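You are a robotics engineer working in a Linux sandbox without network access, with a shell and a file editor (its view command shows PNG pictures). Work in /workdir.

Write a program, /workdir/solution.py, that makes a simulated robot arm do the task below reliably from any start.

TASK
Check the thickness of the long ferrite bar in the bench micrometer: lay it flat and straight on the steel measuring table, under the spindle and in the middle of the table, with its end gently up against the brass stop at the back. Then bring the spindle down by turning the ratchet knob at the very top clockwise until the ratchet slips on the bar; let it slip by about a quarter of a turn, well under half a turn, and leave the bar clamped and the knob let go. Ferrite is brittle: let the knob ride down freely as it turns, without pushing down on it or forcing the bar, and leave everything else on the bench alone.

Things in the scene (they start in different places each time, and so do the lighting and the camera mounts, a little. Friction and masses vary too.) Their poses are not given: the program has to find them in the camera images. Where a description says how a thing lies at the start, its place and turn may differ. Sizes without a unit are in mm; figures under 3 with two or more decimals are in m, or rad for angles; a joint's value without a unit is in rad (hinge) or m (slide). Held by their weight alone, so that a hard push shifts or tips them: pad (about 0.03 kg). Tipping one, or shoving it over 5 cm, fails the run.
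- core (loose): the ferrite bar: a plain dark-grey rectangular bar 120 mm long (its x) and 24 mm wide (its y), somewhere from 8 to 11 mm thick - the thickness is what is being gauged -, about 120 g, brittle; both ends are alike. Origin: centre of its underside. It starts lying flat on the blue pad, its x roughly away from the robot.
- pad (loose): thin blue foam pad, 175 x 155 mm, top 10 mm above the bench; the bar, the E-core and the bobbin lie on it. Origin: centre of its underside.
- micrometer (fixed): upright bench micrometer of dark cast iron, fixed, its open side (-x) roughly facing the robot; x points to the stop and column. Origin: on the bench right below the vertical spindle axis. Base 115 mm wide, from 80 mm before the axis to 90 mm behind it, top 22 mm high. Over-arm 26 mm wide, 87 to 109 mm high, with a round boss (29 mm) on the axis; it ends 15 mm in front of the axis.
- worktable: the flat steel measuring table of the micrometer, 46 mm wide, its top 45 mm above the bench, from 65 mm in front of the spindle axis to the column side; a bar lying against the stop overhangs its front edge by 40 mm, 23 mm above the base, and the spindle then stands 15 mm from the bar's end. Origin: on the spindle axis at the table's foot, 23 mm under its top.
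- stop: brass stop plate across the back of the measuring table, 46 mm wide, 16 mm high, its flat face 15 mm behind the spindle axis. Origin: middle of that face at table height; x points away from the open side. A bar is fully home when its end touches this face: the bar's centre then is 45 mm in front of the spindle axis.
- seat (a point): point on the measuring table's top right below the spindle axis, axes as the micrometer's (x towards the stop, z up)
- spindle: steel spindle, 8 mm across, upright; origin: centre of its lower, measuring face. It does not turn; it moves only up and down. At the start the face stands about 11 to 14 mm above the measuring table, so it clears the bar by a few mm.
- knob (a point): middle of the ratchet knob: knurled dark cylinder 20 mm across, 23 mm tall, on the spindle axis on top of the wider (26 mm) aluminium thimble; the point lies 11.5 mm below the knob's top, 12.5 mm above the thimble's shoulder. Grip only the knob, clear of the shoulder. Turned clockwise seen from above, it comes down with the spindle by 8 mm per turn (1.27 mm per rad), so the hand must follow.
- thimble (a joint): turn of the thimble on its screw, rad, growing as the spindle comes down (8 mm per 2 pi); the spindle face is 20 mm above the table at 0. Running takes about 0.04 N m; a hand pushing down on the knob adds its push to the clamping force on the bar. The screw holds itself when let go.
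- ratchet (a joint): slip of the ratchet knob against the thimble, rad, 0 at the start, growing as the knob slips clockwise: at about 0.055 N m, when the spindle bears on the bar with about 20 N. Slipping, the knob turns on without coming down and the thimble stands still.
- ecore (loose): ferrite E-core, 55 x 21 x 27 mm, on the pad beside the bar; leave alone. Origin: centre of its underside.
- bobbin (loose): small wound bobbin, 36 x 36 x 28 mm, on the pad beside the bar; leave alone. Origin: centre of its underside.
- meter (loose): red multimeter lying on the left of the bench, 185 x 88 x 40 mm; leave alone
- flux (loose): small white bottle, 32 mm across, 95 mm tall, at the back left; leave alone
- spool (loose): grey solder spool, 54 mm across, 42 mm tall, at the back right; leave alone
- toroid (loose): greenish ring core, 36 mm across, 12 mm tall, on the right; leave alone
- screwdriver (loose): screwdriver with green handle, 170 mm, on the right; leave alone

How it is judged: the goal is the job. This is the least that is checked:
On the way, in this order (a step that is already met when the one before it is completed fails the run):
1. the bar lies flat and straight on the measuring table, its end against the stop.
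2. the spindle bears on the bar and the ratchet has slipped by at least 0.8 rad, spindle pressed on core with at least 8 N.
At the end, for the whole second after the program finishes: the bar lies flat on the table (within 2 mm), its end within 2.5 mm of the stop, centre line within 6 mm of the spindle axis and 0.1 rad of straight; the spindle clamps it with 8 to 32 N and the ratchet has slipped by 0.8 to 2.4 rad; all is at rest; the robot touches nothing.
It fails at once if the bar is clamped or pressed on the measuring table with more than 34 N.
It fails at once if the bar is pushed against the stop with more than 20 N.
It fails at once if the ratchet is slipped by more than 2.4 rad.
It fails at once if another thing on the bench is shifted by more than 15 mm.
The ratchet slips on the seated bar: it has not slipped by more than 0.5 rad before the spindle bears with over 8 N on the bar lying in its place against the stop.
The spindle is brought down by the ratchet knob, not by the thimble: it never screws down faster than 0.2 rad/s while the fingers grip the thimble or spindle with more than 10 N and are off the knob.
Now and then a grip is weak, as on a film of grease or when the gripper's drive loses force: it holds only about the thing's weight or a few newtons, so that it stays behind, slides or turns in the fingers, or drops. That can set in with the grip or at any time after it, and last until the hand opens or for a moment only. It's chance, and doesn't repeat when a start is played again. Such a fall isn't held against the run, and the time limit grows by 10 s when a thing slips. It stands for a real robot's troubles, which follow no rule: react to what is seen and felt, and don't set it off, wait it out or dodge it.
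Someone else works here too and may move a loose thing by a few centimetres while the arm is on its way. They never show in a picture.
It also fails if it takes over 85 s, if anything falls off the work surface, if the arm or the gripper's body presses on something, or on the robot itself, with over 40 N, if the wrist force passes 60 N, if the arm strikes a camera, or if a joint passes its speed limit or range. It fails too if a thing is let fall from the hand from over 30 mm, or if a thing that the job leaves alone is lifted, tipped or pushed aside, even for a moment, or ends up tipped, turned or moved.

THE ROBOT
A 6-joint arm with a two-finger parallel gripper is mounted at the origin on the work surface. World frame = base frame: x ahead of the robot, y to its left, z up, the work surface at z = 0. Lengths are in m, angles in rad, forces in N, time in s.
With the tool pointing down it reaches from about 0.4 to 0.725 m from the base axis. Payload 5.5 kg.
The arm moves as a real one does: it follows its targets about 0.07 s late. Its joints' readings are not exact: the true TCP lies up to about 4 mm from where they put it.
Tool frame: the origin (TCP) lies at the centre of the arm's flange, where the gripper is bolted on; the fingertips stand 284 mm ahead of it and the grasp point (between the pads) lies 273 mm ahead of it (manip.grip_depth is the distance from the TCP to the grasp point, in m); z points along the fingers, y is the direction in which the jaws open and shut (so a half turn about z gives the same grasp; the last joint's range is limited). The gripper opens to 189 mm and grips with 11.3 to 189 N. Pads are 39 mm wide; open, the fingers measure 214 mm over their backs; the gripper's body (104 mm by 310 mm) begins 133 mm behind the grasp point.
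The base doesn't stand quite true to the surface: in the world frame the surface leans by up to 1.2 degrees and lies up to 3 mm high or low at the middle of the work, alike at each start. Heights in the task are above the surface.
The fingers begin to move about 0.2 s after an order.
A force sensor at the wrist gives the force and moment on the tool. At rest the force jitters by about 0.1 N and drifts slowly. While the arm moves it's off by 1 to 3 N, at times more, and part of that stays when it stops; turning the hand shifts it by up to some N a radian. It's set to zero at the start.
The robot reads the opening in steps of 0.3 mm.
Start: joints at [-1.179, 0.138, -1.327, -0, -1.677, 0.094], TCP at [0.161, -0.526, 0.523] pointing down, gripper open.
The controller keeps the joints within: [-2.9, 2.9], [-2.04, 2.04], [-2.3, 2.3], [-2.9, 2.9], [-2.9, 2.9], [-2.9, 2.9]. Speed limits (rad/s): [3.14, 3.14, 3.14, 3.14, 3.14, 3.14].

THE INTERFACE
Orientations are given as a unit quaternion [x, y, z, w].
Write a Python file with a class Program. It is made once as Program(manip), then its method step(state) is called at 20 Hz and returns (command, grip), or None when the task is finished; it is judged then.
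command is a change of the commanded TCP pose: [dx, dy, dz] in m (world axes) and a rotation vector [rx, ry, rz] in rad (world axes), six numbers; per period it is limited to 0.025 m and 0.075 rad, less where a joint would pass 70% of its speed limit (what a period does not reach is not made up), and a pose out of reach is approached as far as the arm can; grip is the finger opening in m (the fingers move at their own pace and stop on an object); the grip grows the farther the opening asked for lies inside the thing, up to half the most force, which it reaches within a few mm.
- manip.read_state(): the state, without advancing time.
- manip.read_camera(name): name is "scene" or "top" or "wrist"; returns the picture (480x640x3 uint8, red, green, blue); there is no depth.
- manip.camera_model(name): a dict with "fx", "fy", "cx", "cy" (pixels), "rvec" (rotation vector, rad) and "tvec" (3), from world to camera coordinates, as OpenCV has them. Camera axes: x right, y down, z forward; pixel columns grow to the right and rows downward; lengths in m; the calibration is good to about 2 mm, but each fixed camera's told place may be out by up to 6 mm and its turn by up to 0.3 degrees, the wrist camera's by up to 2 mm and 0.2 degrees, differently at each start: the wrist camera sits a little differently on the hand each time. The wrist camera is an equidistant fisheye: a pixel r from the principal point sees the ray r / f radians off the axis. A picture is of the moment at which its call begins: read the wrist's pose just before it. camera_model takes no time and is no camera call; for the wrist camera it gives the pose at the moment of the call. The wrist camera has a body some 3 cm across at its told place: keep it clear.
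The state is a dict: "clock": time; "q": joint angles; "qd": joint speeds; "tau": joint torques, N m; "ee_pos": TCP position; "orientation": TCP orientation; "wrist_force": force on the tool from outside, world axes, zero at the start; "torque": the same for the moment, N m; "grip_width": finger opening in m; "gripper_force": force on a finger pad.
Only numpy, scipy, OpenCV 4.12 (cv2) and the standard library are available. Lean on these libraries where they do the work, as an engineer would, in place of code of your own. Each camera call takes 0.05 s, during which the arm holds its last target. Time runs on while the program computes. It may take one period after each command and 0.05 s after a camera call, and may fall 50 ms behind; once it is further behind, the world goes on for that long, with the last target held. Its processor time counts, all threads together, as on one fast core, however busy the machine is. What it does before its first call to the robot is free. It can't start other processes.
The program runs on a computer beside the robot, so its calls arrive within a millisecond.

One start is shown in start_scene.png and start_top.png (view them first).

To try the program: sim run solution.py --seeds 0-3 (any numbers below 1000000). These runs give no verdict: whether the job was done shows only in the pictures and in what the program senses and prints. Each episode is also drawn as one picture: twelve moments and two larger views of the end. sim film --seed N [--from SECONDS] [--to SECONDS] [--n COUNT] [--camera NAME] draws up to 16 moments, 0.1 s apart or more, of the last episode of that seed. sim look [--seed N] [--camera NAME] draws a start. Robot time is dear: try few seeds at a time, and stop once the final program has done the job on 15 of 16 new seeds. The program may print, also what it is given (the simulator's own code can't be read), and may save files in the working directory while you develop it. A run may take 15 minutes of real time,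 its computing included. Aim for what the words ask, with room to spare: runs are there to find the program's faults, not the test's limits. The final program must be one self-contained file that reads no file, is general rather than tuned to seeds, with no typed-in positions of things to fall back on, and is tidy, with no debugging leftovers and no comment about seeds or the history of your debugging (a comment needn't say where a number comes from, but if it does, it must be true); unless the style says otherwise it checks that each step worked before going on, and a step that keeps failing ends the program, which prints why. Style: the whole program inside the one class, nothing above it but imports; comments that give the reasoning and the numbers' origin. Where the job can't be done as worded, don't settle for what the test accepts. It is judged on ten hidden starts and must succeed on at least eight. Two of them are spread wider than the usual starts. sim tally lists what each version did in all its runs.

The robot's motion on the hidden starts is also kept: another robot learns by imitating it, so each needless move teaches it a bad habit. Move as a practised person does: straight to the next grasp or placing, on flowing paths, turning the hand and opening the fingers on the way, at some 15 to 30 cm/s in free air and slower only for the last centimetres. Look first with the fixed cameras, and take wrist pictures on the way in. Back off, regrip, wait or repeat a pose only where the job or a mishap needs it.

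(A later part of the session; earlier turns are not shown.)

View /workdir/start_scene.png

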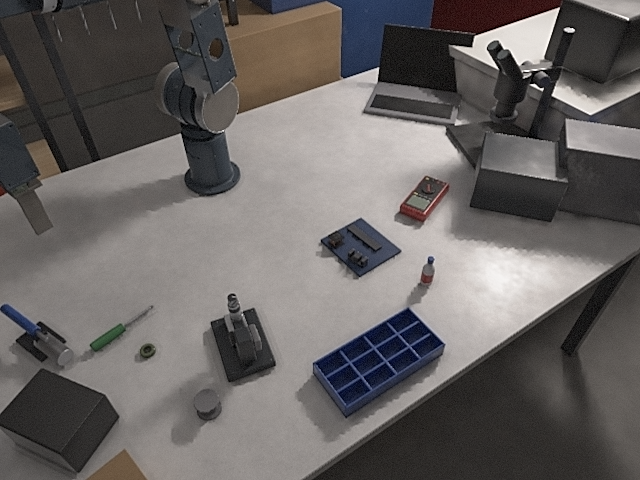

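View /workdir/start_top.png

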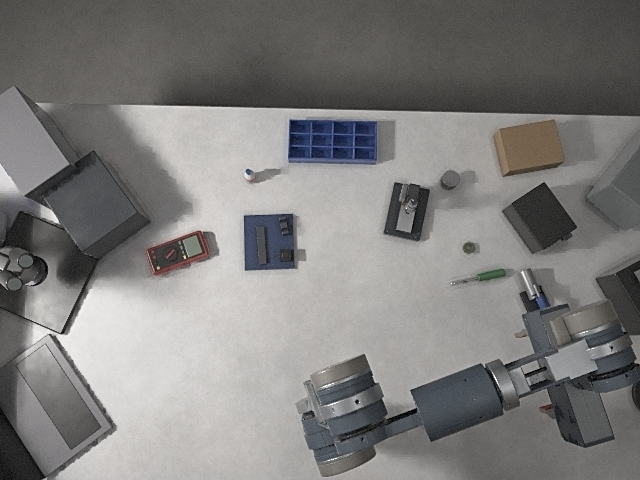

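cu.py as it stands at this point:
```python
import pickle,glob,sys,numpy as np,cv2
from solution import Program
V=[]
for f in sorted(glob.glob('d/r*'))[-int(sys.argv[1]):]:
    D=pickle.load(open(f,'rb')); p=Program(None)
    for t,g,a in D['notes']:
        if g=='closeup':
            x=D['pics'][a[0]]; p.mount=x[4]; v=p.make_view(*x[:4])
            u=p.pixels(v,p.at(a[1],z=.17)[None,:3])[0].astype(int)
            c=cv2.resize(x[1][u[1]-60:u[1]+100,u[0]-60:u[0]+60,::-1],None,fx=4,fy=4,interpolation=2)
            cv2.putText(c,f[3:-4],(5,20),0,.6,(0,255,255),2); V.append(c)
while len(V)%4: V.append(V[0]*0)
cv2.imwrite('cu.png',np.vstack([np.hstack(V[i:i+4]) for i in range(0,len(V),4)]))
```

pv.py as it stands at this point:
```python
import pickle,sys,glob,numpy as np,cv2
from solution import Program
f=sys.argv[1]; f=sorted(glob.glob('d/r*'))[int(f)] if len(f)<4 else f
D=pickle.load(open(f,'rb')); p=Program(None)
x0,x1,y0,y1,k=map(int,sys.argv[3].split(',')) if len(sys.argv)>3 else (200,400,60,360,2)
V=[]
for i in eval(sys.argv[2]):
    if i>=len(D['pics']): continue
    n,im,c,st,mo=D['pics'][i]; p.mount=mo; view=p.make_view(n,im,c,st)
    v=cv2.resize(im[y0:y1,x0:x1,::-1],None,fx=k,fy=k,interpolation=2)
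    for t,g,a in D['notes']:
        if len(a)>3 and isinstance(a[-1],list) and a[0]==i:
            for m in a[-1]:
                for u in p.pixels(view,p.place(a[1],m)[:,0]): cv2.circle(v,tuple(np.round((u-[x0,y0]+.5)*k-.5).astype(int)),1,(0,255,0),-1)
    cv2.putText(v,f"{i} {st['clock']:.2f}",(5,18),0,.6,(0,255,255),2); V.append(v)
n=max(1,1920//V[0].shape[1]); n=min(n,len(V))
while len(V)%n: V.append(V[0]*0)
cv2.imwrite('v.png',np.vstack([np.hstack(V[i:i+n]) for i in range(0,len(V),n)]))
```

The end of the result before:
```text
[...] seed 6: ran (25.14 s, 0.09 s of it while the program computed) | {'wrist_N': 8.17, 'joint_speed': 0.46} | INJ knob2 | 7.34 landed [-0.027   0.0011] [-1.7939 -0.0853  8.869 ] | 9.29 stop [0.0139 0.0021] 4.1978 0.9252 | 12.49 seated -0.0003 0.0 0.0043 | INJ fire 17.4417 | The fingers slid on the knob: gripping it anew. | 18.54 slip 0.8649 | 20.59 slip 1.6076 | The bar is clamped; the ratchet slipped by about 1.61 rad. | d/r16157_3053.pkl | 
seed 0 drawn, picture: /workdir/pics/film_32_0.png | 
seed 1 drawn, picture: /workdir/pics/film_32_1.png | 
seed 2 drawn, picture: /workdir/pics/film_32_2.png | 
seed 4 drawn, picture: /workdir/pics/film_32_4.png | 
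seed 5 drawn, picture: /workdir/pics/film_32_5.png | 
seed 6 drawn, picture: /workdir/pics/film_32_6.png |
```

```bash
cd /workdir; grep -A48 "^seed 1:" out.txt | cut -c1-130; grep -A62 "^seed 2:" out.txt| cut -c1-130; grep -E "turn|slip" out.txt | tail -22; python3 cu.py 6; python3 pv.py d/r16140_31912.pkl "range(4,10)" 0,640,0,360,1; cp v.png v1.png; python3 pv.py d/r16166_31914.pkl "range(6,15)" 0,640,0,360,1;  python3 -c "
import cv2,numpy as np
cv2.imwrite('v.png',np.vstack([cv2.imread('v1.png'),cv2.imread('v.png')]))"
```

View /workdir/v.png

View /workdir/cu.png

```text
seed 1: ran (39.33 s, 0.28 s of it while the program computed)
  peaks (forces smoothed over 0.04 s; joint_speed as a share of its limit): {'wrist_N': 15.6, 'joint_speed': 0.45}
  printed:
    0.00 mount 0 [ 0.1646 -0.526   0.2354 -1.2732  0.0065] 0.9545
    0.00 survey 0.8214 [ 0.6086 -0.0883 -0.0057  0.2492  0.    ] 0.7994 [0.6497 0.125  0.0043 0.0392 0.    ] 0.6028 [ 0.6579  0.15
    INJ mid
    3.51 pad 2 [0.654  0.1101 0.0039 0.0436 0.    ] 0.9
    3.56 track 0.8121 [ 0.6608  0.1381  0.0138 -0.0816  0.    ]
    3.56 bar 2 [ 0.6599  0.1381  0.0134 -0.0876  0.    ] 0.9219
    3.96 track 0.684 [ 0.6601  0.1401  0.0134 -0.0876  0.    ]
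    3.96 bar 3 [ 0.659   0.1381  0.0112 -0.0895  0.    ] 0.9623
    5.21 grip 0.0233 62.6486
    INJ fire 6.1583
    The bar is not in the fingers: looking for it.
    7.76 bar 4 [ 0.5616 -0.1091  0.0488  0.1757  0.    ] 0.5
    7.76 bar 4 [ 0.554  -0.0957  0.0488  0.5198  0.    ] 0.4286
    7.76 bar 4 [ 0.5468 -0.0913  0.0488  0.5989  0.    ] 0.4286
    7.76 bar 4 [ 0.512  -0.0372  0.0035  0.1522  0.    ] 1.0
    7.76 bar 4 [ 0.512  -0.0372  0.0035  0.1522  0.    ] 1.0
    7.76 bar 4 [ 0.512  -0.0372  0.0035  0.1527  0.    ] 1.0
    7.76 bar 4 [ 0.512  -0.0372  0.0035  0.1523  0.    ] 1.0
    7.76 bar 4 [ 0.522  -0.1363 -0.0157  1.8426  0.    ] 0.8281
    7.76 bar 4 [ 0.5232 -0.1342  0.0034  1.8439  0.    ] 0.625
    8.53 pad 5 [0.645  0.1065 0.01   0.0409 0.    ] 0.7778
    8.57 track 0.6463 [ 0.512  -0.0372  0.0035  0.1522  0.    ]
    8.57 bar 5 [ 0.5122 -0.037   0.0095  0.1483  0.    ] 0.7656
    8.88 track 0.7855 [ 0.5141 -0.0367  0.0095  0.1483  0.    ]
    8.88 bar 6 [ 0.5117 -0.0374  0.0096  0.1542  0.    ] 0.8125
    10.82 grip 0.0219 0.1032
    The bar is not in the fingers: looking for it.
    11.78 pad 7 [0.6552 0.1074 0.0087 0.043  0.    ] 0.9773
    11.82 track 0.7595 [ 0.5137 -0.037   0.0095  0.1542  0.    ]
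    11.82 bar 7 [ 0.512  -0.0373  0.0082  0.1535  0.    ] 0.8125
    12.12 track 0.7369 [ 0.514  -0.037   0.0082  0.1535  0.    ]
    12.12 bar 8 [ 0.5116 -0.0372  0.0082  0.1554  0.    ] 0.7656
    13.47 grip 0.0225 25.2623
    14.07 mic 9 [ 0.612  -0.1049 -0.0055  0.2704  0.    ] 0.8718
    14.47 mic 10 [ 0.6123 -0.1044 -0.0062  0.2688  0.    ] 0.9846
    15.28 landed [-0.0397  0.0046] [-1.5913  0.3503  5.991 ]
    The bar sits askew in the fingers: laying it down to grip it anew.
    19.38 pad 11 [0.6554 0.1103 0.0046 0.0423 0.    ] 0.8485
    19.43 track 0.8218 [ 0.6596  0.1441  0.0134 -0.0895  0.    ]
    19.43 bar 11 [ 0.6573  0.1451  0.0111 -0.0795  0.    ] 0.9844
    19.73 track 0.8305 [ 0.6593  0.1449  0.0141 -0.0795  0.    ]
    19.73 bar 12 [ 0.6573  0.145   0.0108 -0.078   0.    ] 1.0
    21.02 grip 0.0233 60.2456
    22.48 mic 13 [ 0.612  -0.1049 -0.006   0.2711  0.    ] 0.8333
    22.77 mic 14 [ 0.6121 -0.1044 -0.006   0.268   0.    ] 0.9697
    23.98 landed [-0.0272  0.001 ] [-0.9252  0.1689  5.5076]
seed 2: ran (41.47 s, 0.52 s of it while the program computed)
  peaks (forces smoothed over 0.04 s; joint_speed as a share of its limit): {'wrist_N': 10.69, 'joint_speed': 0.46}
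  printed:
    0.00 mount 0 [ 0.1626 -0.526   0.2346 -1.2779  0.0065] 0.9091
    0.00 survey 0.8486 [ 0.6416  0.1423 -0.0057 -0.2408  0.    ] 0.8059 [ 0.5323 -0.2522  0.0043 -0.8708  0.    ] 0.7156 [ 0.5381 
    INJ edge
    2.38 pad 2 [ 0.52   -0.2483  0.0036 -0.8744  0.    ] 1.0
    2.42 track 0.8463 [ 0.5247 -0.2246  0.0138 -1.0916  0.    ]
    2.42 bar 2 [ 0.5253 -0.2231  0.0131 -1.08    0.    ] 1.0
    2.77 track 0.7808 [ 0.5271 -0.2222  0.0131 -1.08    0.    ]
    2.77 bar 3 [ 0.5247 -0.2225  0.0132 -1.0831  0.    ] 1.0
    4.03 grip 0.0236 63.9802
    5.67 mic 4 [ 0.6297  0.1461 -0.0135 -0.2519  0.    ] 0.6494
    6.03 mic 5 [ 0.6295  0.1419 -0.0064 -0.2506  0.    ] 1.0
    INJ fire 6.575
    6.83 landed [-0.0398  0.0045] [0.1279 0.0972 1.9192]
    The bar is not in the fingers: looking for it.
    8.22 bar 6 [ 0.5859  0.1531  0.0481 -0.2506  0.    ] 0.0
    8.22 bar 6 [ 0.578   0.1545  0.0481 -0.2204  0.    ] 0.3929
    8.22 bar 6 [ 0.5701  0.1566  0.0481 -0.2159  0.    ] 0.5357
    8.22 bar 6 [0.4984 0.1747 0.015  2.895  0.2033] 0.8125
    8.22 bar 6 [0.4982 0.1748 0.0144 2.8961 0.1926] 0.8125
    8.22 bar 6 [0.4984 0.1747 0.015  2.895  0.2033] 0.8125
    8.22 bar 6 [0.4982 0.1748 0.0144 2.8961 0.1926] 0.8125
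    8.22 bar 6 [0.4983 0.1747 0.0148 2.8964 0.1996] 0.8125
    8.22 bar 6 [0.4983 0.1747 0.0144 2.8961 0.1926] 0.8125
    8.92 pad 7 [ 0.519  -0.2553  0.0042 -0.8751  0.    ] 0.92
    8.97 track 0.696 [ 0.5021  0.1738  0.0144 -0.2455  0.    ]
    8.97 bar 7 [ 0.4984  0.1748  0.0154 -0.2427 -0.1994] 0.8125
    9.32 track 0.6136 [ 0.5043  0.1733  0.015  -0.2427  0.    ]
    9.32 bar 8 [ 0.5083  0.1728  0.0156 -0.2372 -0.203 ] 0.7188
    9.32 track 0.6371 [ 0.5064  0.1712  0.0256 -0.2372  0.    ]
    9.32 bar 9 [ 0.5082  0.1729  0.0158 -0.2389 -0.2169] 0.5781
    The bar is not in the fingers: looking for it.
    10.57 bar 10 [ 0.5859  0.1531  0.0481 -0.2506  0.    ] 0.0
    10.57 bar 10 [ 0.5784  0.1546  0.0481 -0.2453  0.    ] 0.3214
    10.57 bar 10 [ 0.5701  0.1561  0.0481 -0.2183  0.    ] 0.3214
    10.57 bar 10 [0.4998 0.1742 0.0152 2.898  0.196 ] 1.0
    10.57 bar 10 [0.4998 0.1742 0.0152 2.898  0.196 ] 1.0
    10.57 bar 10 [0.4998 0.1742 0.015  2.8977 0.1925] 1.0
    10.57 bar 10 [0.4998 0.1742 0.0152 2.8977 0.196 ] 1.0
    10.57 bar 10 [0.4998 0.1742 0.0152 2.898  0.196 ] 1.0
    10.57 bar 10 [0.4998 0.1742 0.0152 2.898  0.196 ] 1.0
    11.32 pad 11 [ 0.5195 -0.2557  0.0043 -0.8756  0.    ] 0.9231
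    11.37 track 0.6908 [ 0.5017  0.1737  0.0152 -0.2436  0.    ]
    11.37 bar 11 [ 0.4995  0.1742  0.0155 -0.2402 -0.1995] 0.5469
    11.77 track 0.6346 [ 0.5056  0.1727  0.0152 -0.2436  0.    ]
    11.77 bar 12 [ 0.508   0.173   0.0159 -0.2391 -0.2068] 0.6094
    11.77 track 0.5956 [ 0.5081  0.1709  0.0256 -0.2391  0.    ]
    11.77 bar 13 [ 0.508   0.173   0.0161 -0.2423 -0.221 ] 0.7344
    13.77 grip 0.0219 0.0
    The bar is not in the fingers: looking for it.
    14.72 pad 14 [ 0.5182 -0.2561  0.0046 -0.8746  0.    ] 1.0
    14.77 track 0.6564 [ 0.5083  0.171   0.0256 -0.1923  0.    ]
    14.77 bar 14 [ 0.5075  0.1732  0.0164 -0.2409 -0.2211] 0.625
    15.17 track 0.7111 [ 0.5056  0.1736  0.0163 -0.2409  0.    ]
    15.17 bar 15 [ 0.5073  0.1731  0.0161 -0.2454 -0.2055] 0.7812
    16.42 grip 0.0233 62.4918
    The bar sits askew in the fingers: laying it down to grip it anew.
    20.62 pad 16 [ 0.5198 -0.248   0.0052 -0.8757  0.    ] 1.0
    20.67 track 0.8102 [ 0.5219 -0.2172  0.0131 -1.0831  0.    ]
    20.67 bar 16 [ 0.5221 -0.216   0.0147 -1.087   0.    ] 0.9062
    20.97 track 0.7989 [ 0.5221 -0.216   0.0147 -1.087   0.    ]
    27.54 turn -0.0061 -0.0129 0.1199
    28.59 turn 0.2717 -0.06 1.2718
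    29.64 turn 1.2686 -0.0372 1.4788
    30.14 turn 1.6009 -0.0183 1.5235
    30.14 slip 1.6009
    The bar is clamped; the ratchet slipped by about 1.60 rad.
    16.67 turn -0.0047 0.0347 -0.115
    17.72 turn -0.0235 0.7556 -0.6775
    17.72 slip 0.1176
    20.77 turn -0.0113 -0.0024 -0.2906
    21.82 turn 0.6585 -0.0145 2.9576
    22.92 turn 1.5912 0.0113 1.9979
    22.92 slip 1.5912
    The bar is clamped; the ratchet slipped by about 1.59 rad.
    15.14 turn 0.0086 -0.0352 0.5087
    16.19 turn 0.0056 -0.0475 0.3235
    17.24 turn 0.4564 0.0103 2.1783
    18.54 turn 1.5939 0.7247 0.1642
    18.54 slip 0.8649
    20.59 turn 1.6076 -0.0928 0.2584
    20.59 slip 1.6076
    The bar is clamped; the ratchet slipped by about 1.61 rad.
```

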